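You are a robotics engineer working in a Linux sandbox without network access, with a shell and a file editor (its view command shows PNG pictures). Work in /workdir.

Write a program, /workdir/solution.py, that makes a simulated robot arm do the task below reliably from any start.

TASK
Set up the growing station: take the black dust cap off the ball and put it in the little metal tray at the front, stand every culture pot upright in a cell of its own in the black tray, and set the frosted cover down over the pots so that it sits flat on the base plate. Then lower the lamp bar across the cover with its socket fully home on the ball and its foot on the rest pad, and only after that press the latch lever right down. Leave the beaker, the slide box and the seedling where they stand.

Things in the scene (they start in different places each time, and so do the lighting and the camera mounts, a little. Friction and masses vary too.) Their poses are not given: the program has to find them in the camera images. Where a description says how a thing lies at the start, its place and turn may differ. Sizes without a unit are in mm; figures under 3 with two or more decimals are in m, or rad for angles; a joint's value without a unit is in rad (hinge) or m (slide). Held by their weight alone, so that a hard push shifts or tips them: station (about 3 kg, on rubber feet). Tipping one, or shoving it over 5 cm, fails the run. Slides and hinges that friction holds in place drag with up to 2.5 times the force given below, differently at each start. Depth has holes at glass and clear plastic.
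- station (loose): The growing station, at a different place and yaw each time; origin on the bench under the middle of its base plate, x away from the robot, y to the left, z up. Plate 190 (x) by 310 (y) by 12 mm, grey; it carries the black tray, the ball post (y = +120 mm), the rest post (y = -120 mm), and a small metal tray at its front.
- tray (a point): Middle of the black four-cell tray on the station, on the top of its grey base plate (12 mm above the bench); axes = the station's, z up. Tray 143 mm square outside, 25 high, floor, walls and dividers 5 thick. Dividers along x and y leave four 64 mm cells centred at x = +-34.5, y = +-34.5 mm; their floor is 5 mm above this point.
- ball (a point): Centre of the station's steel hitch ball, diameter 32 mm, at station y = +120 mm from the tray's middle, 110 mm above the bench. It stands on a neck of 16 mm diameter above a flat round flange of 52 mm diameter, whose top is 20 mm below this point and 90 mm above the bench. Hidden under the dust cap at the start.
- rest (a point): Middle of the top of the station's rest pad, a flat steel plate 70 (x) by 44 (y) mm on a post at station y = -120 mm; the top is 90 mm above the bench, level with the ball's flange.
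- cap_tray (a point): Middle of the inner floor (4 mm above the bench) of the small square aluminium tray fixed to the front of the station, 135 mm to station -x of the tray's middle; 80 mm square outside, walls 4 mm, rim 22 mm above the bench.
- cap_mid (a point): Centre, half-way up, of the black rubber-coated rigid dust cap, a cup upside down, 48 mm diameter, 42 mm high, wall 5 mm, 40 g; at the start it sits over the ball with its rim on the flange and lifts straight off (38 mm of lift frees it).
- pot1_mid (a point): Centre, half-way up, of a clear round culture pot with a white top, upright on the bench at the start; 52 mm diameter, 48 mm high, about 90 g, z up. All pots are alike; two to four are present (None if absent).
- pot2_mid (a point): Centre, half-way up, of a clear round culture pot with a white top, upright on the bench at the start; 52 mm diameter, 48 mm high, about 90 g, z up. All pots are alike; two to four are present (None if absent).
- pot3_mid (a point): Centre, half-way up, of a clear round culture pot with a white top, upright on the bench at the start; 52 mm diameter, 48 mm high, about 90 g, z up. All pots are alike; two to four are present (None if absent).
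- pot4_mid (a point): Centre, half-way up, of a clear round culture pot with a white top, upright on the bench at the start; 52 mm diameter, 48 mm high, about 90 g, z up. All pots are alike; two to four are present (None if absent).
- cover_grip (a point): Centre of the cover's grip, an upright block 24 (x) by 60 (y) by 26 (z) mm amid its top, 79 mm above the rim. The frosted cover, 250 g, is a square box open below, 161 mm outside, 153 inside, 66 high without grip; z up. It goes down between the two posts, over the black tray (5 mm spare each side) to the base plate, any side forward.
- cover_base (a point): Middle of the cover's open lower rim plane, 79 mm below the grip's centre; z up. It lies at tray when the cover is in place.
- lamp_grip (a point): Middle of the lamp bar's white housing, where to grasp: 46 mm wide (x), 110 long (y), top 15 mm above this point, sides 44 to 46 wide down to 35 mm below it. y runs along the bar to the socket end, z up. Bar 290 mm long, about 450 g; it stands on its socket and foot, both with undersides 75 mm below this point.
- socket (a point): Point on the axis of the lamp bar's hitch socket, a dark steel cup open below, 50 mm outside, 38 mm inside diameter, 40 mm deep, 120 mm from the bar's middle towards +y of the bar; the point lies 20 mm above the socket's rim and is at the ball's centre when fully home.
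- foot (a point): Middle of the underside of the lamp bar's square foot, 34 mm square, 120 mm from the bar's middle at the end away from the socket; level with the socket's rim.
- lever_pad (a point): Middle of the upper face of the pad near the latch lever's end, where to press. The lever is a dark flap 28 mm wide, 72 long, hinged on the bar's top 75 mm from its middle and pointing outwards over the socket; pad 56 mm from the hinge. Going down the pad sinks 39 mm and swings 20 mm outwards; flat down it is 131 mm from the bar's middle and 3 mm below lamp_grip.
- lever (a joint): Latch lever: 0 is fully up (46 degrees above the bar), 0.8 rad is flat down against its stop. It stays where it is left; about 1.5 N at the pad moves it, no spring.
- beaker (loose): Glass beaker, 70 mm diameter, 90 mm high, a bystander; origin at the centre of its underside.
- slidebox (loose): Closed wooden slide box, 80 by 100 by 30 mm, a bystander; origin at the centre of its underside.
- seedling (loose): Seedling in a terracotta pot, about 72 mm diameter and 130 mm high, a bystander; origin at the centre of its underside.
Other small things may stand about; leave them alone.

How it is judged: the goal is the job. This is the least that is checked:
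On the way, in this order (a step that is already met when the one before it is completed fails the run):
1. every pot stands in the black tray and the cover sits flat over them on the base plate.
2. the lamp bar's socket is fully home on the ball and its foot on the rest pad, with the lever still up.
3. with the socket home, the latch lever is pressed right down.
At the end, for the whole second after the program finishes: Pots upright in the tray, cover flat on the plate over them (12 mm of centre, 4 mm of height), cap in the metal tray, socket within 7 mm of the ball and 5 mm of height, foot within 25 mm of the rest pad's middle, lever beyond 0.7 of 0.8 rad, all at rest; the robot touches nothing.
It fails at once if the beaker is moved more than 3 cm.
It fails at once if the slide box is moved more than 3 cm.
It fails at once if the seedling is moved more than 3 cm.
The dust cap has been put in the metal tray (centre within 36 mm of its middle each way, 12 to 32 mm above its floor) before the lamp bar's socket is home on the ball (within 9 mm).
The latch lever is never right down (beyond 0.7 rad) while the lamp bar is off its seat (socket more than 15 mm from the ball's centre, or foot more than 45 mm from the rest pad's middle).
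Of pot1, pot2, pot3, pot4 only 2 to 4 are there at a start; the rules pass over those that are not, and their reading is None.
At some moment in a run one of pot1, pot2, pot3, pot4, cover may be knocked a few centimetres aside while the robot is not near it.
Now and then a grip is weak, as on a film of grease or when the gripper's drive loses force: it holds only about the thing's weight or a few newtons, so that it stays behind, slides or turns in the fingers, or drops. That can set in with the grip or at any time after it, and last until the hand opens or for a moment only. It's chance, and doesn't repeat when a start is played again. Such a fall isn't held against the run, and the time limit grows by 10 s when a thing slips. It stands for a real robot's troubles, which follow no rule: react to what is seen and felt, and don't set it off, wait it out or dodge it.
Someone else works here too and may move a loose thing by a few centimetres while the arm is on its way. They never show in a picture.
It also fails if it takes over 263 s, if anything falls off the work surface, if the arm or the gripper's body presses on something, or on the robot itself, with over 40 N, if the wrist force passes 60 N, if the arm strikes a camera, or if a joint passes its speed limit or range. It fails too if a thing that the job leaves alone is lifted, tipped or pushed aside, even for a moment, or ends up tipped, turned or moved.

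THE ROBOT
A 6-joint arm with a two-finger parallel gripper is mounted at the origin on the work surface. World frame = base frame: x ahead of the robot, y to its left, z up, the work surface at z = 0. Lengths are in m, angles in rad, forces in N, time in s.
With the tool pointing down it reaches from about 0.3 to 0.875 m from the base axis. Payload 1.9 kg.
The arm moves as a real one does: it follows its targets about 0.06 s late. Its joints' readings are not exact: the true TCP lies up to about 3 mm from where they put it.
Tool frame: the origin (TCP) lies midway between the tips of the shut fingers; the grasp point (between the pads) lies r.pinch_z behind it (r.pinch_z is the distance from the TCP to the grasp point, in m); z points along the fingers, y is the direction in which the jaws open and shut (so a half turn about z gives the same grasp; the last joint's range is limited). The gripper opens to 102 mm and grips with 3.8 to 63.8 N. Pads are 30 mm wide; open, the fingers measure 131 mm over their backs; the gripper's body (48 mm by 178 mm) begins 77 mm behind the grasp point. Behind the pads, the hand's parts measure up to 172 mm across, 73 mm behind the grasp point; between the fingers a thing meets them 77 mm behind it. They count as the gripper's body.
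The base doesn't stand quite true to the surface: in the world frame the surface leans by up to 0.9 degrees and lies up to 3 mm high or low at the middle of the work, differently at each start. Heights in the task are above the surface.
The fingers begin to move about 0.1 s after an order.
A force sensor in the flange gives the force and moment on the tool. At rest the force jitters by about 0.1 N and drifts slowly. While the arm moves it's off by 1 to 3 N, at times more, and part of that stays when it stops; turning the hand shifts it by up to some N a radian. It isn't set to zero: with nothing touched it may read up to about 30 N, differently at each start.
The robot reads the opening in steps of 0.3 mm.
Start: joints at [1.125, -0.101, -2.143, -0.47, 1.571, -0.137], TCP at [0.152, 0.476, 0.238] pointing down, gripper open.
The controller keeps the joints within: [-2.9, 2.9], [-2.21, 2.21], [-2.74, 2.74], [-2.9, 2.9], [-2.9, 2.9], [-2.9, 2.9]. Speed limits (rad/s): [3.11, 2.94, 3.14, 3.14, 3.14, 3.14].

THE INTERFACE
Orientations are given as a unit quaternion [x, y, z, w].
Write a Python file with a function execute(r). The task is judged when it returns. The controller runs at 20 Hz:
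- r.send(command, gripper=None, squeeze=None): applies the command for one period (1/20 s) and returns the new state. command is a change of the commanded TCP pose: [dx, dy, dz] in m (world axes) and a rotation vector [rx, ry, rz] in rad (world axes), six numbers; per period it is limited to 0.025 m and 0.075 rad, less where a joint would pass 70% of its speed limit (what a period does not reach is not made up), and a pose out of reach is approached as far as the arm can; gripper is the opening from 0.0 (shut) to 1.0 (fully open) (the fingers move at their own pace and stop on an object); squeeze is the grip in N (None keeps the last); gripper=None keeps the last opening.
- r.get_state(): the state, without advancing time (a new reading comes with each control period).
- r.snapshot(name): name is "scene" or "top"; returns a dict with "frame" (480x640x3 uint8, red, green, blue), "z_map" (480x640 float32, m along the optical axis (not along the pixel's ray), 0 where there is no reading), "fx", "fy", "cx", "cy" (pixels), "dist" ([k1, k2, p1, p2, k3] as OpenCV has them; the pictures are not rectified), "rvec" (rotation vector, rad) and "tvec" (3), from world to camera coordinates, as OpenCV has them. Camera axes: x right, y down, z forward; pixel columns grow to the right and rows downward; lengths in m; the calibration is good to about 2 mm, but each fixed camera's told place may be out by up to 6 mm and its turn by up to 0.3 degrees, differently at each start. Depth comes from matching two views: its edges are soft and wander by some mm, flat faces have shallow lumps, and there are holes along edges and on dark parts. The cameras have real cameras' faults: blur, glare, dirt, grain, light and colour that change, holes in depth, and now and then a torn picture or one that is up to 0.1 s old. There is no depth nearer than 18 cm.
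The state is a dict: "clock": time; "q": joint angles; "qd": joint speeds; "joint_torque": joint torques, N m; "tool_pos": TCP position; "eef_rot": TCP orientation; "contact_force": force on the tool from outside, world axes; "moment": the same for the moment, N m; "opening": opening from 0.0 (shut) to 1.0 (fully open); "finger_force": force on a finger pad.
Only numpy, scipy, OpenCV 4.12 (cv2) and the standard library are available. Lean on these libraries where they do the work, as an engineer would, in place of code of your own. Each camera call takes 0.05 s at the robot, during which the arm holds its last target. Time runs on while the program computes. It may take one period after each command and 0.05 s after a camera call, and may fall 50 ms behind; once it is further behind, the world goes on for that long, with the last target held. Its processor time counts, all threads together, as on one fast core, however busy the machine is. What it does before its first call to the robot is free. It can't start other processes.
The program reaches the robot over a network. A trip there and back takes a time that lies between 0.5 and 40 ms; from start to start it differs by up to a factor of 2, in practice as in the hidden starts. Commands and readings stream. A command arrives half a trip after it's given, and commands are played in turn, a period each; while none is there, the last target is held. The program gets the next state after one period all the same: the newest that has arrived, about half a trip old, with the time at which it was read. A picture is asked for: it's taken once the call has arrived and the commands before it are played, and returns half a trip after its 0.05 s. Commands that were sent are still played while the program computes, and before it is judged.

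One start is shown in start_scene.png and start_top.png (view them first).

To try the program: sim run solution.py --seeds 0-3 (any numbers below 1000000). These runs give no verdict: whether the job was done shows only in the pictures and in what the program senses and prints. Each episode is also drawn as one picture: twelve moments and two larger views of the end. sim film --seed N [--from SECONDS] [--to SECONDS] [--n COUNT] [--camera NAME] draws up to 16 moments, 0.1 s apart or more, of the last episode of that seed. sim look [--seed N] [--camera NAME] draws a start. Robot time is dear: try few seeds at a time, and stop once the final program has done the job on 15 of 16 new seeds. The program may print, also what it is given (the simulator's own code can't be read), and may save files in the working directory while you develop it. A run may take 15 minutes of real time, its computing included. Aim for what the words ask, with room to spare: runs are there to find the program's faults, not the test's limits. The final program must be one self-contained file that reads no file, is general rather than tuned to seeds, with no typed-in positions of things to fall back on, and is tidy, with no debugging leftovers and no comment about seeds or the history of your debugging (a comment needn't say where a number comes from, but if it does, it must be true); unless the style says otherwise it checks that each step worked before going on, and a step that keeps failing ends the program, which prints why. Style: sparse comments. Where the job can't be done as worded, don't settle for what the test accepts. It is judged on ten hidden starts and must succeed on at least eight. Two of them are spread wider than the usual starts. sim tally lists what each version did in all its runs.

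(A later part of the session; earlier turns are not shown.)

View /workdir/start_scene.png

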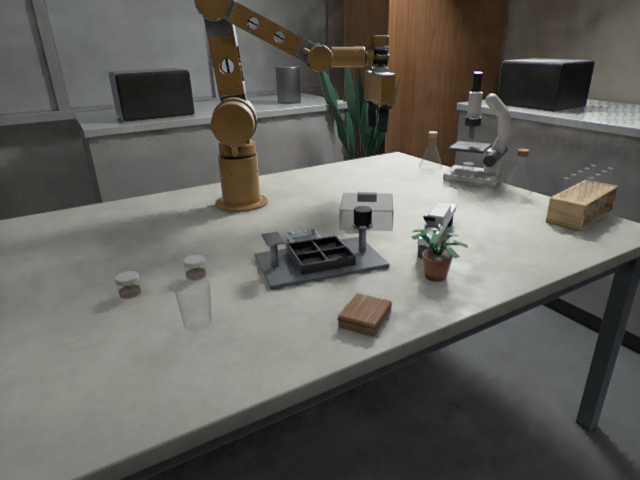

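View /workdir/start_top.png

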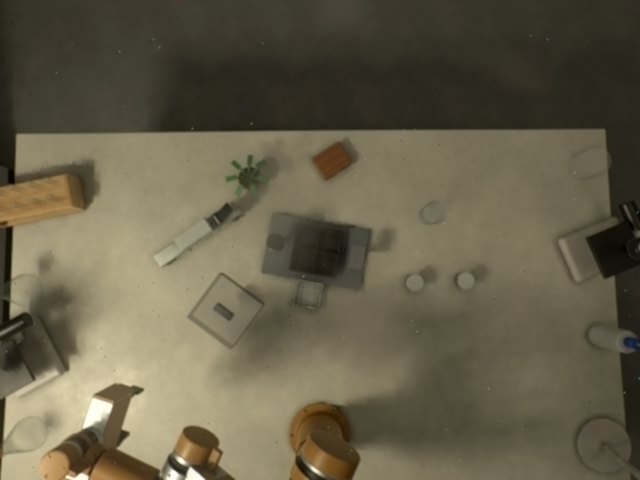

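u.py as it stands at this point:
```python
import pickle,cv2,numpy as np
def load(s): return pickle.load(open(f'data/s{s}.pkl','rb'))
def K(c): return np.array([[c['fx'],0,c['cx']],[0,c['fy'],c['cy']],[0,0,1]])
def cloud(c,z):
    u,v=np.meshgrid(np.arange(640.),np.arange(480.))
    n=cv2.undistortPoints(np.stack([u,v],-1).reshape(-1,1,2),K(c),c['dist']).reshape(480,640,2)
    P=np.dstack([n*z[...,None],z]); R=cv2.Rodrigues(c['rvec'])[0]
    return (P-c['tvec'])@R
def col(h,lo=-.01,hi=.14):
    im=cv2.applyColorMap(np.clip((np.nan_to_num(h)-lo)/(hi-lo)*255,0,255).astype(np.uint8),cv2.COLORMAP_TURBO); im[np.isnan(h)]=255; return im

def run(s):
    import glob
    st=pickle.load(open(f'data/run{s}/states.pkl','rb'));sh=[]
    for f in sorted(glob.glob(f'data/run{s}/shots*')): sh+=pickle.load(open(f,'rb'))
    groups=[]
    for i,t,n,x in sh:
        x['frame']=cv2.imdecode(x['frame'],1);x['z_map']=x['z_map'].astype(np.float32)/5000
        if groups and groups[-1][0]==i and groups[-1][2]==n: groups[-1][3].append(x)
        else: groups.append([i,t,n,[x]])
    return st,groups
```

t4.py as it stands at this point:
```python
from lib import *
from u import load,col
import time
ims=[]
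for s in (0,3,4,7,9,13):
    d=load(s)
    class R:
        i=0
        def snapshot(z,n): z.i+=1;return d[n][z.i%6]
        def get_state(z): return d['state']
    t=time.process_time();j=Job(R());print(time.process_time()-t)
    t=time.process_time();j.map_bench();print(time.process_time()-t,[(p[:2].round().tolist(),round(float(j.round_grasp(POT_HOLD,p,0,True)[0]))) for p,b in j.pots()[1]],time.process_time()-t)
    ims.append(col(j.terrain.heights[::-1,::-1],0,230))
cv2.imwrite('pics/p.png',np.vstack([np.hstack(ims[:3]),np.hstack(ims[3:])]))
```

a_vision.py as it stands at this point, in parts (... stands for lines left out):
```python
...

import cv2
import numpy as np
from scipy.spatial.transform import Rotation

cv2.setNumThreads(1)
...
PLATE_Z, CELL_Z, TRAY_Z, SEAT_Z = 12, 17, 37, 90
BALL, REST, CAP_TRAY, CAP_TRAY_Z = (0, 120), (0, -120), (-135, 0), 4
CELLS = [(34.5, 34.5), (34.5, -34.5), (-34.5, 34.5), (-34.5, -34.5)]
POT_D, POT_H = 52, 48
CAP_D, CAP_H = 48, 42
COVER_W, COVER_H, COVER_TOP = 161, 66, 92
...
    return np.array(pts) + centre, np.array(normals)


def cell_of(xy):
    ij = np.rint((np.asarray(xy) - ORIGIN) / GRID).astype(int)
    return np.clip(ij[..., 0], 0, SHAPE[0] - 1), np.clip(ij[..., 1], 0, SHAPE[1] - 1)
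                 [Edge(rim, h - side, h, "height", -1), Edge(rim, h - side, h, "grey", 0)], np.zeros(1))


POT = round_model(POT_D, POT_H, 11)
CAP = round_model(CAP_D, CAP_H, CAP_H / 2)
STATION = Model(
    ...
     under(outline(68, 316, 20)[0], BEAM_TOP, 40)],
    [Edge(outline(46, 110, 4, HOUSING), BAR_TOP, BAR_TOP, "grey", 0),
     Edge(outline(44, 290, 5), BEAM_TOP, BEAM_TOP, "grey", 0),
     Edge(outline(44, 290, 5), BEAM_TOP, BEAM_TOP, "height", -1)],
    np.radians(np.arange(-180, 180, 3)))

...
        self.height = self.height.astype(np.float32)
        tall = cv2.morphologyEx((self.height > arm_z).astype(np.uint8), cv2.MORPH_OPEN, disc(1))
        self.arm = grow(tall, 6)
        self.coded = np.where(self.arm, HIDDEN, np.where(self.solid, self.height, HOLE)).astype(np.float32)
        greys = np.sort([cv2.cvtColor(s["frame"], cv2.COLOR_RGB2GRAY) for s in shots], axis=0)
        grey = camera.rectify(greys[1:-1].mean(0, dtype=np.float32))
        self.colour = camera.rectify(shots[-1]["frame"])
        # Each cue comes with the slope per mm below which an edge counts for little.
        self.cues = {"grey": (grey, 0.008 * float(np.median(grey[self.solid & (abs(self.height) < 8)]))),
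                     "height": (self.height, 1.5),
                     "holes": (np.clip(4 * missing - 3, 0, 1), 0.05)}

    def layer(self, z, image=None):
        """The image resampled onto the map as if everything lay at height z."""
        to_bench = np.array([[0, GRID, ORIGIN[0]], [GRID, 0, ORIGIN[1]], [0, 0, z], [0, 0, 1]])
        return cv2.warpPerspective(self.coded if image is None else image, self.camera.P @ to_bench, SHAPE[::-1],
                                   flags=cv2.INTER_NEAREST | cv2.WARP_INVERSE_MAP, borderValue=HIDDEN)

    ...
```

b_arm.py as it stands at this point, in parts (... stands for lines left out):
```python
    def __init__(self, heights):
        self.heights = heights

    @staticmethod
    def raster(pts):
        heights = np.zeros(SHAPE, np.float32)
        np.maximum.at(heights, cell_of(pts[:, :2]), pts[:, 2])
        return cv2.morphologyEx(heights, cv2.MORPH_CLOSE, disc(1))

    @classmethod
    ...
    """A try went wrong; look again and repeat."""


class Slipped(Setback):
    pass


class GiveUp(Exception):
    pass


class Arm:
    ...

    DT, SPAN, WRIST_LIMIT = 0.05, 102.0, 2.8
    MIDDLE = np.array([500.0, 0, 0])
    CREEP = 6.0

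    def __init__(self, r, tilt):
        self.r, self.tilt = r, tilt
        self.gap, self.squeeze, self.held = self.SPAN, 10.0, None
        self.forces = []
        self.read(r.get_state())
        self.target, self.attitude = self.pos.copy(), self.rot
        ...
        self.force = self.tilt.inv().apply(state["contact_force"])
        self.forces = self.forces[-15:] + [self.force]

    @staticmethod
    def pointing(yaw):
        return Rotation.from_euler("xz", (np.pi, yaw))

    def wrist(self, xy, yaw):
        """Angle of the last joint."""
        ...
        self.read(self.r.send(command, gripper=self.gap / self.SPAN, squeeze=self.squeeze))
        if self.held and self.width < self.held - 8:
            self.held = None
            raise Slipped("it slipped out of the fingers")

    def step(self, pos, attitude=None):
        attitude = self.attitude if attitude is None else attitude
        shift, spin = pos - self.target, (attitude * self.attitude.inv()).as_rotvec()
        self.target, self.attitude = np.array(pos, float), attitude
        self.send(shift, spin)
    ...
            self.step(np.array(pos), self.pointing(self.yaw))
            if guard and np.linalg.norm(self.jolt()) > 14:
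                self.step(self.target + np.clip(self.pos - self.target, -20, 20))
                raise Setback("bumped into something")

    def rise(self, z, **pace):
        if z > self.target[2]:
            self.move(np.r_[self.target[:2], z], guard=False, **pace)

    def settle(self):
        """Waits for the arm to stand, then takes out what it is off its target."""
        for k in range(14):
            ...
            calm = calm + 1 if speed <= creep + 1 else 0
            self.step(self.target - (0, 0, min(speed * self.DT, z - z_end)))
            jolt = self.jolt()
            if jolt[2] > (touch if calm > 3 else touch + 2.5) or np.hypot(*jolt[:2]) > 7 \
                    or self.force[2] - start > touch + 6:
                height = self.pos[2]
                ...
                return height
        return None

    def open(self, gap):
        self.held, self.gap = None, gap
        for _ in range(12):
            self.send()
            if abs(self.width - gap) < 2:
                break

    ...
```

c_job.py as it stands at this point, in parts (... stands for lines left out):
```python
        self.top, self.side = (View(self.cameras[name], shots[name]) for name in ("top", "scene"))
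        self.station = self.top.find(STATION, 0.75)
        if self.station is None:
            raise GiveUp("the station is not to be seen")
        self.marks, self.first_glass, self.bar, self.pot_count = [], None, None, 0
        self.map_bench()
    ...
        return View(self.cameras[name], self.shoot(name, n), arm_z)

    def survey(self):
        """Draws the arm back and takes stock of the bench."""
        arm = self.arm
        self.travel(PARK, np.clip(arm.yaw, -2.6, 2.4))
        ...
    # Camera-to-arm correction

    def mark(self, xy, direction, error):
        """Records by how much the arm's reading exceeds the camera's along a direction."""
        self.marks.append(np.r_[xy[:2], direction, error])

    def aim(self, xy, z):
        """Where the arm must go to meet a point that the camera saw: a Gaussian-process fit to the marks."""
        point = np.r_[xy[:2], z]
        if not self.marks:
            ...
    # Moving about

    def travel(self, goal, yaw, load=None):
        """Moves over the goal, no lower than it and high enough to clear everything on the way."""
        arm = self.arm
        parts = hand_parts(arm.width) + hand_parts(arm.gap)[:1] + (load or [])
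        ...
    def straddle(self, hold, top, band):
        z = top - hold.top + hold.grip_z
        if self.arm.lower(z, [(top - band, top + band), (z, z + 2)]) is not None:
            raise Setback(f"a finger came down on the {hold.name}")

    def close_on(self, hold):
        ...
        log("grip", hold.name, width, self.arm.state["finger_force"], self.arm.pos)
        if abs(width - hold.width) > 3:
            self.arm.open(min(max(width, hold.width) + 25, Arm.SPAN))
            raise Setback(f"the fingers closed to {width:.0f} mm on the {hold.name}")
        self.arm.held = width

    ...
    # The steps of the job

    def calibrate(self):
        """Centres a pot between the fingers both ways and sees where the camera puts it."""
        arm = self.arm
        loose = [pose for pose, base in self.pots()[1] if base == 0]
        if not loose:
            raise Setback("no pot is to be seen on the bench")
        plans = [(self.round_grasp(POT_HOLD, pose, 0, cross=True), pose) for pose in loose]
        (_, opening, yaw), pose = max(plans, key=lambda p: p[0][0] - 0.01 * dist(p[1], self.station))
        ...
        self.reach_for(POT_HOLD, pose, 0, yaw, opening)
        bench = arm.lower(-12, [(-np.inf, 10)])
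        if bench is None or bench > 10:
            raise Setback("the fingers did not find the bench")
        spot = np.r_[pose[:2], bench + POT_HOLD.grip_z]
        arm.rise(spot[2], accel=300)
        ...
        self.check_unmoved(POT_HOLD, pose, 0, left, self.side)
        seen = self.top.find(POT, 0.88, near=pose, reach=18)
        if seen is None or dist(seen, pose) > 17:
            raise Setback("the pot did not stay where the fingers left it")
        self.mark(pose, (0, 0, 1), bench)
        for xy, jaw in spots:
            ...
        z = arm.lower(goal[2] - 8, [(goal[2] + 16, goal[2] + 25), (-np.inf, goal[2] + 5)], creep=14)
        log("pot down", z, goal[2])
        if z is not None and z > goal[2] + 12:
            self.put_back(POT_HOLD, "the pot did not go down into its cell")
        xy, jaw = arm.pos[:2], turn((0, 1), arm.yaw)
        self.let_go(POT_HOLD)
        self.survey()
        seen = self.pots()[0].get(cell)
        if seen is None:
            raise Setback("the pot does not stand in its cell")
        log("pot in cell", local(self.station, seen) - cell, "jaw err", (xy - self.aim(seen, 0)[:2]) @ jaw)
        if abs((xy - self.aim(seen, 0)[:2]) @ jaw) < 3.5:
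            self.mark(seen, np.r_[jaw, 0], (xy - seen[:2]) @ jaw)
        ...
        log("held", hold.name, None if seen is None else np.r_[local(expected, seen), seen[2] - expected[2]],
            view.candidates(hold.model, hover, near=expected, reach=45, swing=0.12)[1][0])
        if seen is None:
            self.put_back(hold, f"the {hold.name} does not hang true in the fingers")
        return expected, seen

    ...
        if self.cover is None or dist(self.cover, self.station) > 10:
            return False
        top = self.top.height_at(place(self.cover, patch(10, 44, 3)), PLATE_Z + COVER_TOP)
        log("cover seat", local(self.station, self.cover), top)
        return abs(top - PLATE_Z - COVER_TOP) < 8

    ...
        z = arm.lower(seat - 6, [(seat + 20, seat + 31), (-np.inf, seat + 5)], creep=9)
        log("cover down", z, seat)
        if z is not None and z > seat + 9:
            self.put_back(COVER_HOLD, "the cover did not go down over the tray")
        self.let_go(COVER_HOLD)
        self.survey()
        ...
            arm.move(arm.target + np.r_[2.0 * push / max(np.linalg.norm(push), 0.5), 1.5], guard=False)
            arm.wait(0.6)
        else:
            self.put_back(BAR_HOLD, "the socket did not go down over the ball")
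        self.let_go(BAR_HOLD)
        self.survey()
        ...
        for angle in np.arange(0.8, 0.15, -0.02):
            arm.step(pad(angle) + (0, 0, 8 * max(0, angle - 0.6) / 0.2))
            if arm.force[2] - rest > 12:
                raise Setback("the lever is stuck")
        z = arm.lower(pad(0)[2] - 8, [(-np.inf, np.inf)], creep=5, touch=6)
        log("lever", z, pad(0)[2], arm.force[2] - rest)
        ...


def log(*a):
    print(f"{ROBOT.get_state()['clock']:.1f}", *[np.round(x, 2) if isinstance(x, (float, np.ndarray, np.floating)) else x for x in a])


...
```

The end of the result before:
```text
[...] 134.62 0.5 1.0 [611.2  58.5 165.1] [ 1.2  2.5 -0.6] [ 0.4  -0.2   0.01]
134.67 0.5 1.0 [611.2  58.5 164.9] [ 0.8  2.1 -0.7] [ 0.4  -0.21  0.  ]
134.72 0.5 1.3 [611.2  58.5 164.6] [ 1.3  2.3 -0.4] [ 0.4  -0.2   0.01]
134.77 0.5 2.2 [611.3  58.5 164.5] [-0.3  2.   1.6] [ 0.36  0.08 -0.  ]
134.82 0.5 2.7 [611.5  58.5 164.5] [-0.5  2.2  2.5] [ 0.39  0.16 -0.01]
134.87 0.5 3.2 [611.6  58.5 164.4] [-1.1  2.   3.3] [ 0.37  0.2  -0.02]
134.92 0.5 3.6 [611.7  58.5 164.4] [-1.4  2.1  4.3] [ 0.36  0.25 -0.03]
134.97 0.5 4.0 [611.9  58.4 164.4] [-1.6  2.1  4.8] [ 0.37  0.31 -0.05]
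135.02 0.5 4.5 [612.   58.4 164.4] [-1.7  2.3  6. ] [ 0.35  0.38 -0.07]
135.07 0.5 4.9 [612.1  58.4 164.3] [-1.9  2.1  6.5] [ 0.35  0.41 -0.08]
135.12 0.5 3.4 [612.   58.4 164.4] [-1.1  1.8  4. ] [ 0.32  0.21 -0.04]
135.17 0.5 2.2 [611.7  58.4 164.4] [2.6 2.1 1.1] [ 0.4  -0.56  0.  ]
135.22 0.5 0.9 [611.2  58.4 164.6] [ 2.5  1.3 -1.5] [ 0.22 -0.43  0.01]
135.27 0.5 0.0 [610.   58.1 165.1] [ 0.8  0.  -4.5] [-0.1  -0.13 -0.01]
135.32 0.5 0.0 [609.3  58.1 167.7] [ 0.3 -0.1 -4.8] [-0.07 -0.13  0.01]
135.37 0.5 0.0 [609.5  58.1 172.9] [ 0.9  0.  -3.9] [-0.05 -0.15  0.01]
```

```bash
cd /workdir; python3 - <<'E'
s=open('a_vision.py').read()
s=s.replace("from scipy.spatial.transform","from scipy.optimize import differential_evolution\nfrom scipy.spatial.transform")
s=s.replace("POT_D, POT_H = 52, 48","POT_D, POT_H, LID_H = 52, 48, 11").replace("POT_D, POT_H, 11)","POT_D, POT_H, LID_H)")
s=s.replace('Edge(outline(44, 290, 5), BEAM_TOP, BEAM_TOP, "height", -1)','Edge(outline(44, 290, 5), 40, BEAM_TOP, "height", -1)')
s=s.replace('''        self.colour = camera.rectify(shots[-1]["frame"])\n''','')
s=s.replace('''    def layer(self, z, image=None):
        """The image resampled''','''    def layer(self, z):
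        """The heights resampled''').replace("self.coded if image is None else image","self.coded")
s+='''
    def points(self):
        """The point seen at each pixel; holes are put at the height of a pot's middle."""
        centre, rays = self.camera.centre, self.camera.rays
        depth = np.where(self.solid, self.depth, (POT_D / 2 - centre[2]) / rays[..., 2])
        return centre + rays * depth[..., None]

    def fresh(self, backdrop):
        """Pixels that show something, solid or clear, which the backdrop map does not have."""
        pts = self.points()
        i, j = cell_of(pts[..., :2])
        known = cv2.dilate(backdrop, disc(2))[i, j]
        inside = (abs(np.hypot(pts[..., 0], pts[..., 1]) - 570) < 320) & (pts[..., 0] > 100) & ~self.arm
        return inside & np.where(self.solid, pts[..., 2] > np.maximum(known + 8, 20), known < 42)

    def blobs(self, mask, least):
        """Point clouds of the mask's patches of at least so many pixels, largest first."""
        mask = cv2.morphologyEx(mask.astype(np.uint8), cv2.MORPH_CLOSE, disc(1))
        mask = cv2.morphologyEx(mask, cv2.MORPH_OPEN, disc(2))
        _, labels, stats, _ = cv2.connectedComponentsWithStats(mask)
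        areas, pts = stats[1:, cv2.CC_STAT_AREA], self.points()
        return [pts[labels == k + 1] for k in np.argsort(-areas) if areas[k] >= least]

    def fit_fallen_pot(self, xy, floor, fresh):
        """Misfit, centre, lean and the lid's heading of the pot that best explains the pixels near xy."""
        camera = self.camera
        u, v = np.rint(camera.project(np.r_[xy[:2], floor + POT_D / 2])[0]).astype(int)
        window = np.s_[max(v - 17, 0):v + 18, max(u - 17, 0):u + 18]
        rays = camera.rays[window].reshape(-1, 3)
        depth, solid, fresh = (a[window].reshape(-1, 1) for a in (self.depth, self.solid, fresh))

        def centre_of(x, y, lift, lean):
            return np.array([x, y, floor + lift + half_height(lean)])

        def misfit(params):
            x, y, lift, lean, heading = params
            axis = np.array([np.sin(lean) * np.cos(heading), np.sin(lean) * np.sin(heading), np.cos(lean)])
            eye = camera.centre[:, None] - centre_of(x, y, lift, lean)
            eye_along, along = (eye * axis).sum(0), rays @ axis + 1e-9
            a = (rays ** 2).sum(1)[:, None] - along ** 2 + 1e-9
            b = rays @ eye - eye_along * along
            root = b ** 2 - a * ((eye ** 2).sum(0) - eye_along ** 2 - POT_D ** 2 / 4)
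            half, middle = np.sqrt(np.maximum(root, 0)) / a, -b / a
            enter = np.maximum(middle - half, -eye_along / along - POT_H / 2 / abs(along))
            leave = np.minimum(middle + half, -eye_along / along + POT_H / 2 / abs(along))
            on_lid = np.where(solid, np.minimum(abs(depth - enter) / 25, 1), 0.8)
            on_glass = solid * np.where(depth < enter - 3, 0.5, 1)
            on_pot = np.where(eye_along + enter * along > POT_H / 2 - LID_H, on_lid, on_glass)
            return (np.where(enter < leave, on_pot, fresh).sum(0) + 0.3 * lift) / max(fresh.sum(), 1)

        bounds = [(xy[0] - 20, xy[0] + 20), (xy[1] - 20, xy[1] + 20), (0, 22), (0, np.pi), (-4.2, 4.2)]
        best = differential_evolution(misfit, bounds, popsize=16, maxiter=45, tol=0.002, seed=0, polish=False,
                                      vectorized=True, updating="deferred")
        return best.fun, centre_of(*best.x[:4]), *best.x[3:]
'''
s=s.replace('''def cell_of(xy):''','''def half_height(lean):
    """Height of a leaning pot's centre over its lowest point."""
    return POT_H / 2 * abs(np.cos(lean)) + POT_D / 2 * abs(np.sin(lean))


def cell_of(xy):''')
open('a_vision.py','w').write(s)

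s=open('b_arm.py').read()
s=s.replace('''class Slipped(Setback):
    pass


class GiveUp(Exception):
    pass
''','''class Missed(Setback):
    """The fingers or the thing held came down in the wrong place."""


class Lost(Setback):
    """A thing is not to be seen."""


class GiveUp(Exception):
    """The job cannot be finished."""
''').replace("raise Slipped(","raise Setback(")
s=s.replace("self.gap, self.squeeze, self.held = self.SPAN, 10.0, None\n        self.forces = []","self.gap, self.squeeze, self.held = self.SPAN, 10.0, None\n        self.pitch, self.forces, self.push = 0.0, [], np.zeros(3)")
s=s.replace('''    @staticmethod
    def pointing(yaw):
        return Rotation.from_euler("xz", (np.pi, yaw))

''','')
s=s.replace('''    def step(self, pos, attitude=None):
        attitude = self.attitude if attitude is None else attitude
''','''    def step(self, pos):
        attitude = Rotation.from_euler("xyz", (np.pi, self.pitch, self.yaw))
''')
a=s.index("    def move(");b=s.index("    def settle")
s=s[:a]+'''    def move(self, goal, yaw=None, pitch=None, accel=800.0, watch=None):
        """A smooth move; watch is called every period and may raise."""
        yaw = self.yaw if yaw is None else yaw
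        pitch = self.pitch if pitch is None else pitch
        length = np.linalg.norm(np.diff(self.path(goal, yaw, np.linspace(0, 1, 9))[:, :3], axis=0), axis=1).sum()
        spin = max(abs(yaw - self.yaw), 2.2 * abs(pitch - self.pitch),
                   0.7 * abs(self.wrist(goal, yaw) - self.wrist(self.target, self.yaw)))
        cruise = max(length / self.SPEED, spin / self.SPIN)
        ramp = np.sqrt(np.pi / 2 * max(length / accel, spin / 4.0))
        ramp = max(ramp ** 2 / cruise if cruise > ramp else ramp, 0.15)
        total = max(cruise, ramp) + ramp
        t = np.linspace(0, total, int(np.ceil(total / self.DT)) + 2)[1:-1]
        rate = np.sin(np.pi / 2 * np.minimum(np.minimum(t, total - t) / ramp, 1)) ** 2
        shares = np.cumsum(rate) / rate.sum()
        for point, self.pitch in zip(self.path(goal, yaw, shares), self.pitch + shares * (pitch - self.pitch)):
            self.yaw = point[3]
            self.step(point[:3])
            if watch:
                watch()

    def mind_bumps(self):
        if np.linalg.norm(self.jolt()) > 14:
            self.step(self.target + np.clip(self.pos - self.target, -14, 14))
            raise Setback("bumped into something")

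    def mind_grip(self):
        if self.state["finger_force"] < 0.35 * self.squeeze:
            raise Setback("the grip is weak")

    def rise(self, z, **how):
        if z > self.target[2]:
            self.move(np.r_[self.target[:2], z], **how)

'''+s[b:]
s=s.replace("    CREEP = 6.0\n","    SPEED, SPIN, CREEP = 380.0, 1.35, 6.0\n")
s=s.replace('''    def open(self, gap):
        self.held, self.gap = None, gap''','''    def open(self, gap):
        self.held, self.gap = None, min(gap, self.SPAN)''').replace("abs(self.width - gap) < 2","abs(self.width - self.gap) < 2")
s=s.replace("touch if calm > 3 else touch + 2.5","touch if calm > 3 else max(touch, 4.5)")
open('b_arm.py','w').write(s)
E
cat > c_job.py <<'E'


# How a thing is held: jaw width, grip force, fingertip height over its underside, its height, its footprint.
Hold = namedtuple("Hold", "name width squeeze grip_z top shape")
ROUND = np.vstack([circle(r, 24)[0] for r in (0, 7, 14, 20, 26)])
POT_HOLD = Hold("pot", POT_D, 14, 25, POT_H, ROUND)
CAP_HOLD = Hold("cap", CAP_D, 12, 23, CAP_H, ROUND)
COVER_HOLD = Hold("cover", 24, 35, COVER_H + 6, COVER_TOP, patch(COVER_W, COVER_W, 6))
BAR_HOLD = Hold("lamp bar", 46, 60, 62, BAR_TOP, patch(50, 290, 6))

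STATION_PARTS = [(190, 310, (0, 0), PLATE_Z), (143, 143, (0, 0), TRAY_Z), (80, 80, CAP_TRAY, 22),
                 (70, 44, REST, SEAT_Z), (48, 48, BALL, SEAT_Z), (26, 26, BALL, 126)]
PARK = np.array([310.0, 0, 275])
CLEAR = 14      # height kept over whatever is passed
BAND = 4.5      # how far off a contact height may be
HOVER = 142     # underside of the cover or bar while it is lined up over the posts
TRIES = 6


class Job:
    def __init__(self, r):
        self.r = r
        shots = {name: self.shoot(name, 6) for name in ("top", "scene")}
        self.cameras = {name: Camera(name, s) for name, s in shots.items()}
        self.arm = Arm(r, self.cameras["top"].tilt)
        self.aside = np.r_[self.arm.pos[:2], PARK[2]]
        self.top, self.side = (View(self.cameras[name], shots[name]) for name in ("top", "scene"))
        self.station = self.top.find(STATION, 0.72)
        if self.station is None:
            raise GiveUp("the station is not to be seen")
        self.marks, self.homes, self.pot_count, self.pressed = [], {}, 0, False
        self.first_glass = self.bar = self.hold = self.load = self.refuge = None
        self.map_bench()
        self.backdrop = self.terrain

    # Seeing

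    def shoot(self, name, n):
        return [self.r.snapshot(name) for _ in range(n)]

    def look(self, name, n, arm_z=ARM_Z):
        return View(self.cameras[name], self.shoot(name, n), arm_z)

    def survey(self, park=PARK):
        """Draws the arm back and takes stock of the bench."""
        arm = self.arm
        heading = np.arctan2(park[1], park[0])
        self.travel(park, np.clip(arm.yaw, heading - 2.6, heading + 2.4), guard=False)
        self.side, self.top = self.look("scene", 3), self.look("top", 5)
        if self.track_station(self.top, 2.0) is None:
            found = self.top.find(STATION, 0.8)
            self.station = self.station if found is None else found
        self.map_bench()

    def track_station(self, view, tolerance):
        """Whether the station has moved; None if it is not seen."""
        pose = view.find(STATION, 0.72, near=self.station, reach=45, swing=0.22)
        log("station", pose if pose is None else pose - self.station)
        if pose is None:
            return None
        moved = max(dist(place(pose, p), place(self.station, p)) for p in (BALL, REST)) > tolerance
        if moved:
            self.station = pose
        return moved

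    def map_bench(self):
        top = self.top
        self.cover = top.find(COVER, 0.75, base=PLATE_Z / 2)
        if self.bar is not None:
            self.bar = top.find(BAR, 0.93, near=self.bar, reach=9, swing=0.06)
        if self.bar is None:
            self.bar = top.find(BAR, 0.86)
        glassware = Terrain(Terrain.glassware(top, self.side))
        if self.cover is not None:
            glassware = glassware.without(place(self.cover, COVER_HOLD.shape), 40)
        if self.first_glass is None:
            self.first_glass = glassware.heights
        hidden = grow(top.layer(100) > HIDDEN / 2, 10)
        self.terrain = Terrain(np.maximum.reduce([Terrain.solids(top), glassware.heights, self.first_glass * hidden]))
        self.add_station(self.terrain)
        if self.cover is not None:
            self.terrain.add(place(self.cover, patch(COVER_W, COVER_W, 2)), COVER_H + self.ground(self.cover))
        self.find_pots()

    def add_station(self, terrain):
        for w, l, centre, z in STATION_PARTS:
            terrain.add(place(self.station, patch(w, l, 2, centre)), z)

    def ground(self, xy):
        at = abs(local(self.station, xy))
        return CELL_Z if (at < 70).all() else PLATE_Z if (at < (95, 155)).all() else 0

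    def clear_sided(self, xy, base):
        """False if the side camera sees an opaque wall where a pot's clear one should be."""
        uv, depth = self.side.camera.project(np.c_[np.tile(xy[:2], (5, 1)), base + np.arange(8, 28, 4)])
        u, v = np.clip(np.rint(uv).astype(int), 0, np.array(self.side.depth.shape[::-1]) - 1).T
        return np.mean(self.side.solid[v, u] & (self.side.depth[v, u] > depth - 55)) < 0.9

    def find_pots(self):
        """Sorts the upright pots into those in a cell and those standing elsewhere."""
        self.planted, self.loose = {}, []
        for cell in CELLS:
            pose = self.top.find(POT, 0.8, CELL_Z, near=np.r_[place(self.station, cell), 0], reach=9)
            if pose is not None and abs(local(self.station, pose) - cell).max() < 10 and self.stands(pose, CELL_Z):
                self.planted[cell] = pose
        for level in (0, PLATE_Z):
            for pose, _ in self.top.find_all(POT, 0.88, 8, level):
                on_bar = self.bar is not None and (abs(local(self.bar, pose)) < (30, 155)).all()
                on_cap_tray = abs(local(self.station, pose) - CAP_TRAY).max() < 40
                if self.ground(pose) == level and not on_bar and not on_cap_tray and self.stands(pose, level) \
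                        and 280 < np.hypot(*pose[:2]) < 870 and self.clear_sided(pose, level):
                    self.loose.append(pose)
        self.pot_count = min(max(self.pot_count, len(self.planted) + len(self.loose)), len(CELLS))

    def stands(self, pose, base):
        """Whether a pot's lid is level and at its proper height."""
        z = base + POT_H
        heights = [self.top.height_at(pose[:2] + patch(6, 6, 3, p), z) for p in circle(13, 4)[0]]
        log("stands", pose[:2], base, np.array(heights) - z) if abs(np.mean(heights) - z) > 5 or np.ptp(heights) > 7 else 0
        return abs(np.mean(heights) - z) < 7 and np.ptp(heights) < 11

    def stray(self, name, least):
        """Points of the largest solid thing that has turned up since the last reach."""
        blobs = self.top.blobs(self.top.fresh(self.backdrop.heights) & self.top.solid, least)
        blobs = [b for b in blobs if all(dist(b.mean(0), p) > 15 for p in self.loose)
                 and (name == "cover" or self.cover is None or dist(b.mean(0), self.cover) > 25 or len(b) > 400)]
        if not blobs:
            raise Lost(f"the {name} is not to be seen")
        return blobs[0]

    # Camera-to-arm correction

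    def mark(self, xy, direction, error):
        """Records by how much the arm's reading exceeds the camera's along a direction."""
        self.marks.append(np.r_[xy[:2], direction, error])

    def aim(self, xy, z):
        """Where the arm must go to meet a point that the camera saw: a Gaussian-process fit to the marks."""
        point = np.r_[xy[:2], z]
        if not self.marks:
            return point
        marks = np.array(self.marks)
        places, directions, errors = marks[:, :2], marks[:, 2:5], marks[:, 5]

        def covariance(a):
            return 8.0 ** 2 + 2.5 ** 2 * np.exp(-((a[:, None] - places) ** 2).sum(-1) / (2 * 300.0 ** 2))

        gram = covariance(places) * (directions @ directions.T) + 0.7 ** 2 * np.eye(len(marks))
        return point + (covariance(point[None, :2])[0] * np.linalg.solve(gram, errors)) @ directions

    # Handling

    def cruising_height(self, goal, yaw):
        arm = self.arm
        parts = hand_parts(arm.width) + hand_parts(arm.gap)[:1] + ([self.load] if arm.held else [])
        way = arm.path(goal, yaw, np.linspace(0, 1, 60))[:, [0, 1, 3]]
        return self.terrain.needed(parts, way, 20).max() + CLEAR + self.aim(goal, 0)[2]

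    def travel(self, goal, yaw, guard=True):
        """Moves over the goal, no lower than it and high enough to clear everything on the way."""
        arm = self.arm
        floor = self.cruising_height(goal, yaw)
        arm.rise(floor)
        arm.move(np.r_[goal[:2], max(goal[2], floor)], yaw, watch=arm.mind_bumps if guard else None)

    def grasp(self, hold, pose, z, angles=np.arange(24) * np.pi / 24, cross=False):
        """The (clearance, opening, yaw) with most room for the fingers; cross: also a quarter turn on."""
        others = self.terrain.without(place(pose, hold.shape), 12)
        self.add_station(others)
        options = []
        for spare in (46, 36, 26, 18):
            room = others.room(hand_parts(hold.width + spare), [np.r_[pose[:2], a] for a in angles], z)
            if cross:
                room = np.minimum(room, np.roll(room, len(angles) // 2))
            for a, side in zip(angles, room):
                yaw = self.arm.yaws_for(pose, a, np.pi)[0]
                merit = min(side, spare / 2) + 0.2 * min(side, 35) - 1.5 * abs(yaw - self.arm.yaw)
                options.append((merit, min(side, spare / 2), hold.width + spare, yaw))
        return max(options)[1:]

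    def reach_for(self, hold, pose, base, yaw, opening, band=BAND):
        """Brings the open fingers down on either side of a thing."""
        arm = self.arm
        self.backdrop = self.terrain.without(place(pose, hold.shape), 14)
        self.add_station(self.backdrop)
        arm.gap = opening
        top = self.aim(pose, base + hold.top)
        self.travel(top + (0, 0, band + 14), yaw)
        arm.settle()
        self.straddle(hold, top[2], band)

    def straddle(self, hold, top, band):
        z = top - hold.top + hold.grip_z
        if self.arm.lower(z, [(top - band, top + band), (z, z + 2)]) is not None:
            raise Missed(f"a finger came down on the {hold.name}")

    def close_on(self, hold, tolerance=1.5):
        arm = self.arm
        width = arm.grip(hold.width, hold.squeeze)
        log("grip", hold.name, width, arm.state["finger_force"], arm.pos)
        if abs(width - hold.width) > tolerance:
            arm.open(max(width, hold.width) + 20)
            raise Missed(f"the fingers closed to {width:.0f} mm on the {hold.name}")
        return width

    def pick(self, hold, pose, base, yaw, opening, band=BAND, tolerance=1.5):
        arm = self.arm
        self.reach_for(hold, pose, base, yaw, opening, band)
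        arm.held = self.close_on(hold, tolerance)
        self.terrain, self.hold = self.backdrop, hold
        self.load = turn(hold.shape, pose[2] - yaw), -hold.grip_z
        self.refuge = arm.target.copy(), arm.yaw

    def lift_for(self, goal, yaw):
        """Lifts the thing just gripped and carries it over the goal."""
        arm = self.arm
        arm.mind_grip()
        arm.rise(max(self.cruising_height(goal, yaw), arm.target[2] + 10), accel=600, watch=arm.mind_grip)
        self.travel(goal, yaw)

    def let_go(self):
        arm, hold = self.arm, self.hold
        arm.open(arm.width + 10)
        arm.wait(0.1)
        arm.rise(arm.target[2] + hold.top - hold.grip_z + 12, accel=500)

    def set_down(self, spot, yaw):
        """Stands what is held on the bench, however it hangs in the fingers."""
        arm = self.arm
        if dist(arm.target, spot) > 2:
            self.load = self.load[0], self.load[1] - 30
            self.travel(spot, yaw, guard=False)
        arm.wait(0.2)
        z = arm.lower(spot[2] - 3, [(-np.inf, spot[2] + 8)], creep=10)
        if z is not None and z > spot[2] + 4:
            arm.squeeze = 6
            arm.lower(spot[2] - 1, [(-np.inf, np.inf)], creep=12, touch=9)
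        self.let_go()

    # Calibration

    def calibrate(self):
        """Centres a pot between the fingers both ways and sees where the camera puts it."""
        arm = self.arm
        plans = [(self.grasp(POT_HOLD, pose, 0, cross=True), pose) for pose in self.loose if not self.ground(pose)]
        if not plans:
            raise Lost("no pot is to be seen on the bench")
        (_, opening, yaw), pose = max(plans, key=lambda p: min(p[0][0], 18) - 0.015 * dist(p[1], self.station))
        self.reach_for(POT_HOLD, pose, 0, yaw, opening, band=2 * BAND)
        bench = arm.lower(-14, [(-np.inf, 10)])
        if bench is None or bench > 11:
            raise Setback("the fingers did not find the bench")
        arm.rise(bench + POT_HOLD.grip_z, accel=300)
        grips = []
        for second in (False, True):
            if second:
                arm.rise(bench + POT_H + 10, accel=450)
                self.travel(arm.target, arm.yaws_for(pose, yaw + np.pi / 2, np.pi)[0])
                self.straddle(POT_HOLD, bench + POT_H, 2)
            arm.settle()
            self.close_on(POT_HOLD)
            grips.append((arm.pos[:2], turn((0, 1), arm.yaw)))
            arm.open(opening)
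        arm.rise(bench + POT_H + 50, accel=600)
        left = self.look("scene", 3, arm.pos[2] - 5)
        self.survey()
        seen = self.top.find(POT, 0.88, near=pose, reach=21)
        poses, scores = left.candidates(POT, near=pose, reach=30)
        now = self.side.candidates(POT, near=poses[scores > scores[0] - 0.04].mean(0), reach=6)[1][0]
        log("calib side", scores[0], now)
        if seen is None or dist(seen, grips[1][0]) > 19 or (scores[0] > 0.8 and now < 0.8 * scores[0]):
            raise Setback("the pot did not stay where the fingers left it")
        self.marks = []
        self.mark(pose, (0, 0, 1), bench)
        for xy, jaw in grips:
            self.mark(pose, np.r_[jaw, 0], (xy - seen[:2]) @ jaw)
        log("calib", self.aim(pose, 0) - np.r_[pose[:2], 0])

    # Dust cap

    def cap_stowed(self):
        area = patch(72, 72, 3, CAP_TRAY)
        heights = self.top.layer(CAP_H)[cell_of(place(self.station, area))]
        cap = (heights > 28) & (heights < HIDDEN / 2)
        if cap.sum() < 60:
            return False
        log("cap stowed", cap.sum(), area[cap].mean(0) - CAP_TRAY, np.percentile(heights[cap], 90))
        return abs(area[cap].mean(0) - CAP_TRAY).max() < 15 and np.percentile(heights[cap], 90) < 56

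    def stow_cap(self):
        arm = self.arm
        pose = np.r_[place(self.station, BALL), 0]
        if np.mean(self.top.layer(SEAT_Z + CAP_H)[cell_of(pose[:2] + circle(13, 16)[0])] > 118) > 0.5:
            self.pick(CAP_HOLD, pose, SEAT_Z, arm.yaws_for(pose, self.station[2], np.pi)[0], 84)
        else:
            pts = self.stray("cap", 50)
            top = np.percentile(pts[:, 2], 90)
            pose = np.r_[pts[pts[:, 2] > top - 18, :2].mean(0), 0]
            base = max(top - CAP_H, self.ground(pose))
            _, opening, yaw = self.grasp(CAP_HOLD, pose, base + CAP_HOLD.grip_z + 5)
            self.pick(CAP_HOLD, pose, base, yaw, opening, band=2 * BAND, tolerance=16)
        goal = self.aim(place(self.station, CAP_TRAY), CAP_TRAY_Z + CAP_HOLD.grip_z)
        yaw = arm.yaws_for(goal, self.station[2], np.pi)[0]
        self.refuge = goal, yaw
        arm.mind_grip()
        arm.rise(arm.target[2] + 50, accel=400)
        self.travel(goal, yaw)
        arm.settle()
        z = arm.lower(goal[2] - 4, [(-np.inf, goal[2] + 8)], creep=12, touch=2)
        log("cap down", z, goal[2])
        self.let_go()

    # Pots

    def all_planted(self):
        return len(self.planted) >= self.pot_count

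    def planting_yaw(self, cell):
        """The yaw that keeps the fingers off the other pots and the hand off the posts."""
        arm, spot = self.arm, place(self.station, cell)
        (fingers, _), (body, _) = hand_parts(POT_D + 6)
        hazards = [(fingers, p[:2], POT_D / 2) for p in self.planted.values()]
        hazards += [(body, place(self.station, BALL), 16), (fingers, place(self.station, REST), 36)]

        def merit(yaw):
            gaps = [np.hypot(*(place(np.r_[spot, yaw], part) - xy).T).min() - size for part, xy, size in hazards]
            return min(gaps + [16]) - 1.5 * abs(yaw - arm.yaw)

        return max((arm.yaws_for(spot, a, np.pi)[0] for a in np.arange(48) * np.pi / 48), key=merit)

    def plant_pot(self):
        if len(self.planted) + len(self.loose) < self.pot_count:
            return self.right_pot()
        arm = self.arm
        plans = [(self.grasp(POT_HOLD, pose, self.ground(pose) + POT_HOLD.grip_z), pose) for pose in self.loose]
        (_, opening, yaw), pose = max(plans, key=lambda p: min(p[0][0], 18) - 0.015 * dist(p[1], self.station))
        cell = next(c for c in sorted(CELLS, key=lambda c: (-c[1], -c[0])) if c not in self.planted)
        self.pick(POT_HOLD, pose, self.ground(pose), yaw, opening)
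        yaw = self.planting_yaw(cell)
        goal = self.aim(place(self.station, cell), CELL_Z + POT_HOLD.grip_z)
        self.lift_for(goal, yaw)
        if self.track_station(self.look("top", 3), 7.0):
            goal = self.aim(place(self.station, cell), CELL_Z + POT_HOLD.grip_z)
            arm.move(np.r_[goal[:2], arm.target[2]])
        arm.settle()
        rims = goal[2] + TRAY_Z - CELL_Z
        z = arm.lower(goal[2] - 4, [(rims - 4, rims + 6), (-np.inf, goal[2] + 5)], creep=14, touch=1.8)
        log("pot down", z, goal[2])
        if z is not None and z > goal[2] + 11:
            raise Missed("the pot did not go down into its cell")
        xy, jaw = arm.pos[:2], turn((0, 1), arm.yaw)
        self.let_go()
        self.survey()
        seen = self.planted.get(cell)
        if seen is None:
            raise Setback("the pot does not stand in its cell")
        log("pot in cell", local(self.station, seen) - cell, "jaw err", (xy - self.aim(seen, 0)[:2]) @ jaw)
        if abs((xy - self.aim(seen, 0)[:2]) @ jaw) < 3.5:
            self.mark(seen, np.r_[jaw, 0], (xy - seen[:2]) @ jaw)

    def right_pot(self):
        """Takes a pot that lies or leans to a free place and stands it up."""
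        arm, top = self.arm, self.top
        known = Terrain(self.backdrop.heights.copy())
        for pose in [*self.loose, *self.planted.values()]:
            known.add(pose[:2] + patch(46, 46, 2), CELL_Z + POT_H)
        if self.cover is not None:
            known.add(place(self.cover, patch(COVER_W + 30, COVER_W + 30, 2)), COVER_TOP + 10)
        fresh = top.fresh(known.heights)
        spots = [pts.mean(0) for pts in top.blobs(fresh, 70) if len(pts) < 600][:3]
        fits = [top.fit_fallen_pot(xy, self.ground(xy), fresh) for xy in spots]
        log("fallen", *[np.r_[f[0], f[1], f[2], f[3]] for f in fits])
        if not fits or min(f[0] for f in fits) > 0.65:
            raise Lost("a pot is not to be seen")
        _, centre, lean, heading = min(fits, key=lambda f: f[0])

        # The jaws close across the pot's axis; pitching the hand inwards then raises the lid.
        pose = np.r_[centre[:2], 0]
        self.terrain = Terrain(np.where(self.terrain.without(pose[:2] + ROUND, 25).heights < self.terrain.heights,
                                        known.heights, self.terrain.heights))
        sink = np.clip(centre[2] - (TRAY_Z + 3 if self.ground(pose) == CELL_Z else self.ground(pose) + 14), 1, 12)
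        base = centre[2] - half_height(lean)
        hold = POT_HOLD._replace(grip_z=centre[2] - sink - base, top=2 * half_height(lean))
        angles = [heading] if 0.2 < lean < np.pi - 0.2 else np.arange(24) * np.pi / 24
        _, opening, yaw = self.grasp(hold, pose, centre[2] - sink + 5, angles)
        pitch = min(lean, 1.15) if lean > 0.2 else 0.0
        if len(angles) == 1:
            facing = arm.yaws_for(pose, heading + np.pi, 2 * np.pi)
            yaw, pitch = (facing[0], pitch) if facing else (yaw, 0.0)
        self.pick(hold, pose, base, yaw, opening, band=2.5 * BAND, tolerance=5)

        places = [np.array([r * np.cos(a), r * np.sin(a), a]) for r in (370, 420, 470) for a in np.arange(-1.2, 1.2, 0.06)]
        sweep = [(patch(110, 110, 10), 0), (patch(110, 180, 10, (110, 0)), 40), (patch(200, 180, 10, (260, 0)), 80)]
        room = self.terrain.room(sweep, places, 0)
        spot = max(zip(room, places), key=lambda o: min(o[0], 30) - 0.02 * dist(o[1], pose))[1]
        z = half_height(lean - pitch) - sink * np.cos(pitch)
        goal = self.aim(spot, z)
        self.refuge = self.aim(spot, hold.grip_z), spot[2] + (0 if pitch else 1.2)
        self.lift_for(goal + (0, 0, 35), self.refuge[1])
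        arm.move(goal + (0, 0, 25), pitch=pitch)
        arm.settle()
        arm.lower(goal[2] - 8, [(-np.inf, np.inf)], creep=14, touch=2)
        arm.open(POT_D + 24)
        arm.wait(0.3)
        arm.rise(goal[2] + 75, accel=400)
        arm.move(arm.target, pitch=0.0)

    # Cover and lamp bar

    def fetch(self, hold, model, pose, period):
        """Picks the cover or the bar and lines it up over the station. Returns the TCP height for its rim at 0."""
        arm = self.arm
        options = []
        for yaw in arm.yaws_for(pose, pose[2] + np.pi / 2, np.pi):
            for spin in wrap(self.station[2] - pose[2], period) + period * np.arange(-1, 2):
                if abs(arm.wrist(self.station, yaw + spin)) < Arm.WRIST_LIMIT - 0.1:
                    options.append((abs(yaw - arm.yaw) + 2 * abs(spin), yaw, spin))
        _, yaw, spin = min(options)
        self.pick(hold, pose, 0, yaw, self.grasp(hold, pose, hold.grip_z, [yaw])[1])
        self.homes[hold.name] = self.refuge
        goal = self.aim(self.station, HOVER + hold.grip_z)
        self.lift_for(goal, yaw + spin)
        arm.move(goal, watch=arm.mind_bumps)
        arm.settle()

        expected = np.r_[self.station[:2], pose[2] + spin]
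        view = self.look("top", 5, arm.pos[2] + 85)
        self.track_station(view, 9.0)
        seen = view.find(model, 0.85, HOVER, near=expected, reach=45, swing=0.12)
        if seen is None:
            raise Setback(f"the {hold.name} does not hang true in the fingers")
        if model is BAR:
            foot = view.height_at(place(seen, patch(20, 24, 3, (0, -120))), HOVER + BEAM_TOP)
            log("foot", foot - HOVER - BEAM_TOP)
            if not abs(foot - HOVER - BEAM_TOP) < 9:
                raise Setback("the lamp bar has slid or turned in the fingers")
        # The jaws have centred it crosswise; only its place along the pads is in doubt.
        across, along = local(expected, seen)
        log("held", hold.name, across, along, seen[2] - expected[2])
        held = place(expected, (across if abs(across) > 6 else 0.2 * across, along))
        arm.move(arm.target + np.r_[self.station[:2] - held, 0], arm.yaw + wrap(self.station[2] - expected[2], period))
        return goal[2] - HOVER

    def retrieve(self, hold, least):
        """Takes the cover or the bar from where it lies askew back to where it came from."""
        if hold.name not in self.homes:
            raise Lost(f"the {hold.name} is not to be seen")
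        pts = self.stray(hold.name, least)
        (x, y), size, angle = cv2.minAreaRect(pts[:, :2].astype(np.float32))
        pose = np.array([x, y, np.radians(angle) + (np.pi / 2 if size[0] > size[1] else 0)])
        top = np.median(pts[np.hypot(*local(pose, pts).T) < 14, 2])
        log("retrieve", pose, size, top)
        if not top > hold.top - 12:
            raise GiveUp(f"the {hold.name} has fallen over, and I cannot stand it up")
        spot, home_yaw = self.homes[hold.name]
        yaw = self.arm.yaws_for(pose, pose[2] + np.pi / 2, np.pi)[0]
        askew = hold._replace(grip_z=hold.grip_z + 3)
        self.pick(askew, pose, top - hold.top, yaw, hold.width + 44, band=2.5 * BAND, tolerance=8)
        self.refuge = spot + (0, 0, 3), self.arm.yaws_for(spot, home_yaw, np.pi)[0]
        self.arm.rise(self.arm.target[2] + 70, accel=300)
        self.set_down(*self.refuge)

    def cover_height(self):
        return self.top.height_at(place(self.cover, patch(10, 44, 3)), COVER_TOP + PLATE_Z / 2) - COVER_TOP

    def cover_seated(self):
        if self.cover is None or dist(self.cover, self.station) > 10:
            return False
        log("cover seat", local(self.station, self.cover), self.cover_height())
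        return abs(self.cover_height() - PLATE_Z) < 7

    def set_cover(self):
        if self.cover is None or self.ground(self.cover) or self.cover_height() > 8:
            return self.retrieve(COVER_HOLD, 40)
        arm = self.arm
        seat = self.fetch(COVER_HOLD, COVER, self.top.refine(COVER, self.cover, 0, 3), np.pi) + PLATE_Z
        arm.squeeze = 16
        rims = seat + TRAY_Z - PLATE_Z
        z = arm.lower(seat - 6, [(rims - 5, rims + 6), (-np.inf, seat + 7)], creep=9, touch=4)
        log("cover down", z, seat)
        if z is not None and z > seat + 10:
            raise Missed("the cover did not go down over the tray")
        self.let_go()

    def seated_bar(self):
        """The bar's pose if its socket is home on the ball and its foot on the pad."""
        pose = self.top.find(BAR, 0.8, SEAT_Z, near=self.station, reach=15, swing=0.15)
        if pose is None:
            return None
        top = self.top.height_at(place(pose, patch(24, 36, 3, (0, 20))), SEAT_Z + BAR_TOP)
        log("bar seat", local(self.station, place(pose, BALL)) - BALL, local(self.station, place(pose, REST)) - REST, top)
        home = dist(place(pose, BALL), place(self.station, BALL)) < 8 and abs(top - SEAT_Z - BAR_TOP) < 7
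        return pose if home and dist(place(pose, REST), place(self.station, REST)) < 18 else None

    def seat_bar(self):
        if self.bar is None:
            return self.retrieve(BAR_HOLD, 500)
        arm = self.arm
        seat = self.fetch(BAR_HOLD, BAR, self.bar, 2 * np.pi) + SEAT_Z
        for _ in range(8):
            z = arm.lower(seat - 6, [(seat + 17, seat + 40), (-np.inf, seat + 6)])
            log("bar down", z, seat, z and arm.push)
            if z is None or z < seat + 9:
                return self.let_go()
            # The ball pushes the socket's rim towards where it belongs.
            push = arm.push[:2]
            arm.move(arm.target + np.r_[2.0 * push / max(np.linalg.norm(push), 0.5), 1.5])
            arm.wait(0.6)
        raise Missed("the socket did not go down over the ball")

    # Latch lever

    def lever_down(self):
        if not self.pressed:
            return False
        tip = self.top.height_at(place(self.station, patch(12, 16, 3, BALL)), SEAT_Z + 75)
        log("lever tip", tip)
        return tip < SEAT_Z + 82

    def press_lever(self):
        arm = self.arm
        bar = self.seated_bar()
        if bar is None:
            raise Setback("the lamp bar is not seen on its seat")

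        def pad(angle):
            """Where the fingertips go for their outer edge to be on the pad; angle is the lever's over flat."""
            y = 75 + 58 * np.cos(angle) - 4 * np.sin(angle)
            return self.aim(place(bar, (0, y - 8)), SEAT_Z + 68 + 58 * np.sin(angle) + 4 * np.cos(angle))

        arm.gap, arm.squeeze = 0.0, 30
        self.travel(pad(0.8) + (0, 0, 22), arm.yaws_for(bar, bar[2], np.pi)[0])
        arm.settle()
        arm.move(pad(0.8) + (0, 0, 8))
        arm.wait(0.2)
        unloaded = arm.force[2]
        for angle in np.arange(0.8, 0.15, -0.02):
            arm.step(pad(angle) + (0, 0, 40 * max(0, angle - 0.6)))
            if arm.force[2] - unloaded > 12:
                raise Setback("the lever is stuck")
        z = arm.lower(pad(0)[2] - 8, [(-np.inf, np.inf)], creep=5, touch=6)
        log("lever", z, pad(0)[2], arm.force[2] - unloaded)
        if z is None or z > pad(0)[2] + 5:
            raise Setback("the lever's stop was not felt where it should be")
        self.pressed = True
        arm.rise(arm.target[2] + 40)

    # The whole job

    def back_off(self):
        """Gets the hand empty, upright and clear after a setback."""
        arm = self.arm
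        if arm.held:
            try:
                arm.move(arm.target, pitch=0.0)
                return self.set_down(*self.refuge)
            except Setback:
                pass
        if arm.gap == 0:
            arm.open(arm.width + 16)
        if arm.target[2] < PARK[2] - 50:
            arm.rise(arm.target[2] + 50, accel=500)
        if arm.pitch:
            arm.move(arm.target, pitch=0.0)

    def until(self, done, step, spare=0):
        """Repeats a step until a fresh look shows it done."""
        why, misses = "it does not check out", 0
        for _ in range(TRIES + spare):
            if done():
                return
            view, park = self.top, PARK
            try:
                if misses == 2 and self.loose:
                    misses = 0
                    self.calibrate()
                else:
                    step()
                    misses = 0
            except Setback as setback:
                why = str(setback)
                print(f"{self.arm.state['clock']:.0f} s, {step.__name__}: {why}")
                misses += isinstance(setback, Missed)
                if isinstance(setback, Lost) and dist(self.arm.target, PARK) < 1:
                    park = self.aside
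                self.back_off()
            if self.top is view or dist(self.arm.target, park) > 1:
                self.survey(park)
        if not done():
            raise GiveUp(f"{step.__name__} keeps failing: {why}")

    def run(self):
        self.until(lambda: self.marks, self.calibrate)
        self.until(self.cap_stowed, self.stow_cap)
        self.until(self.all_planted, self.plant_pot, spare=len(CELLS))
        self.until(self.cover_seated, self.set_cover)
        self.until(lambda: self.seated_bar() is not None, self.seat_bar)
        self.until(self.lever_down, self.press_lever)


def log(*a):
    print(f"{ROBOT.get_state()['clock']:.1f}", *[np.round(x, 2) if isinstance(x, (float, np.ndarray, np.floating)) else x for x in a])


def execute(r):
    global ROBOT
    ROBOT = r
    try:
        job = Job(r)
        job.run()
        print(f"Done: {job.pot_count} pots planted, cover and lamp bar seated, lever down.")
    except GiveUp as reason:
        print("Giving up:", reason)
E
cat > h_drop.py <<'E'

# dev only: let go of things in mid-carry
PLAN = {'cap': [0.5], 'pot': [0.55, 0.8, 0.93], 'cover': [], 'lamp bar': []}
_travel = Job.travel
D = {'until': -1, 'armed': None}
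def travel(self, goal, yaw, guard=True):
    D['job'] = self
    if self.arm.held and guard and PLAN.get(self.hold.name) and self.hold.top in (48, 42, 92, 90) and (dist(goal, self.station) < 160):
        D['armed'] = (PLAN[self.hold.name].pop(0), dist(self.arm.target, goal), goal)
    return _travel(self, goal, yaw, guard)
Job.travel = travel
def HOOK(states, g, sq):
    if D['armed']:
        f, d0, goal = D['armed']; arm = D['job'].arm
        if dist(arm.target, goal) < (1 - f) * d0:
            D['armed'] = None; D['until'] = len(states) + 5; D['g'] = (arm.width + 3) / 102; print('DROP', states[-1]['clock'], arm.pos.round())
    return (D['g'] if len(states) < D['until'] else g), sq
E
cat a_vision.py b_arm.py c_job.py > lib.py
cat > t4.py <<'E'
import lib
from lib import *
from u import load,col
for s in range(16):
    d=load(s)
    class R:
        i=0
        def snapshot(z,n): z.i+=1;return d[n][z.i%6]
        def get_state(z): return d['state']
    lib.ROBOT=R();j=Job(R());print(s,j.pot_count,j.cover is not None,j.bar is not None,j.cap_stowed(),np.mean(j.top.layer(132)[cell_of(place(j.station,BALL)+circle(13,16)[0])]>118))
E
python3 t4.py
cat > t6.py <<'E'
from lib import *
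from u import run
for s in (7,8,9,10,11,12):
    st,g=run(s);c=Camera('top',g[0][3]);v=View(c,g[0][3]);p=v.find(STATION,.7)
    print(s,[round(float(np.mean(View(c,k[3]).layer(132)[cell_of(place(p,BALL)+circle(13,16)[0])]>118)),1) for k in g if k[2]=='top' and len(k[3])>=5 and k[1]<100])
E
python3 t6.py
```

```text
0 4 True True False 1.0
1 2 True True False 0.875
2 3 True True False 0.875
3 2 True True False 1.0
4 3 True True False 1.0
0.0 stands [ 435.75 -406.75] 0 [ 2.6  -0.5   0.44 -4.91]
5 2 True True False 1.0
6 4 True True False 1.0
0.0 stands [ 470.5  -413.25] 0 [-1.58  2.26 -4.88 -0.34]
7 3 True True False 0.9375
8 4 True True False 0.9375
9 4 True True False 0.875
10 3 True True False 0.875
11 2 True True False 0.6875
12 2 True True False 0.8125
0.0 stands [ 535. -357.] 0 [-9.   -0.47 -2.64 -3.29]
13 4 True True False 0.9375
14 4 True True False 1.0
15 2 True True False 1.0
7 [0.9, 0.9, 0.3, 0.2, 0.2, 0.3, 0.3]
8 [0.9, 1.0, 0.0, 0.0, 0.0, 0.0, 0.1]
9 [0.9, 1.0, 0.9, 0.1, 0.1, 0.1]
10 [0.9, 1.0, 0.0, 0.0, 0.1, 0.0, 0.1]
11 [0.7, 0.8, 0.2, 0.1, 0.2, 0.1, 0.2, 1.0]
12 [0.9, 0.8, 0.9, 1.0, 0.3, 0.3, 0.3]
```

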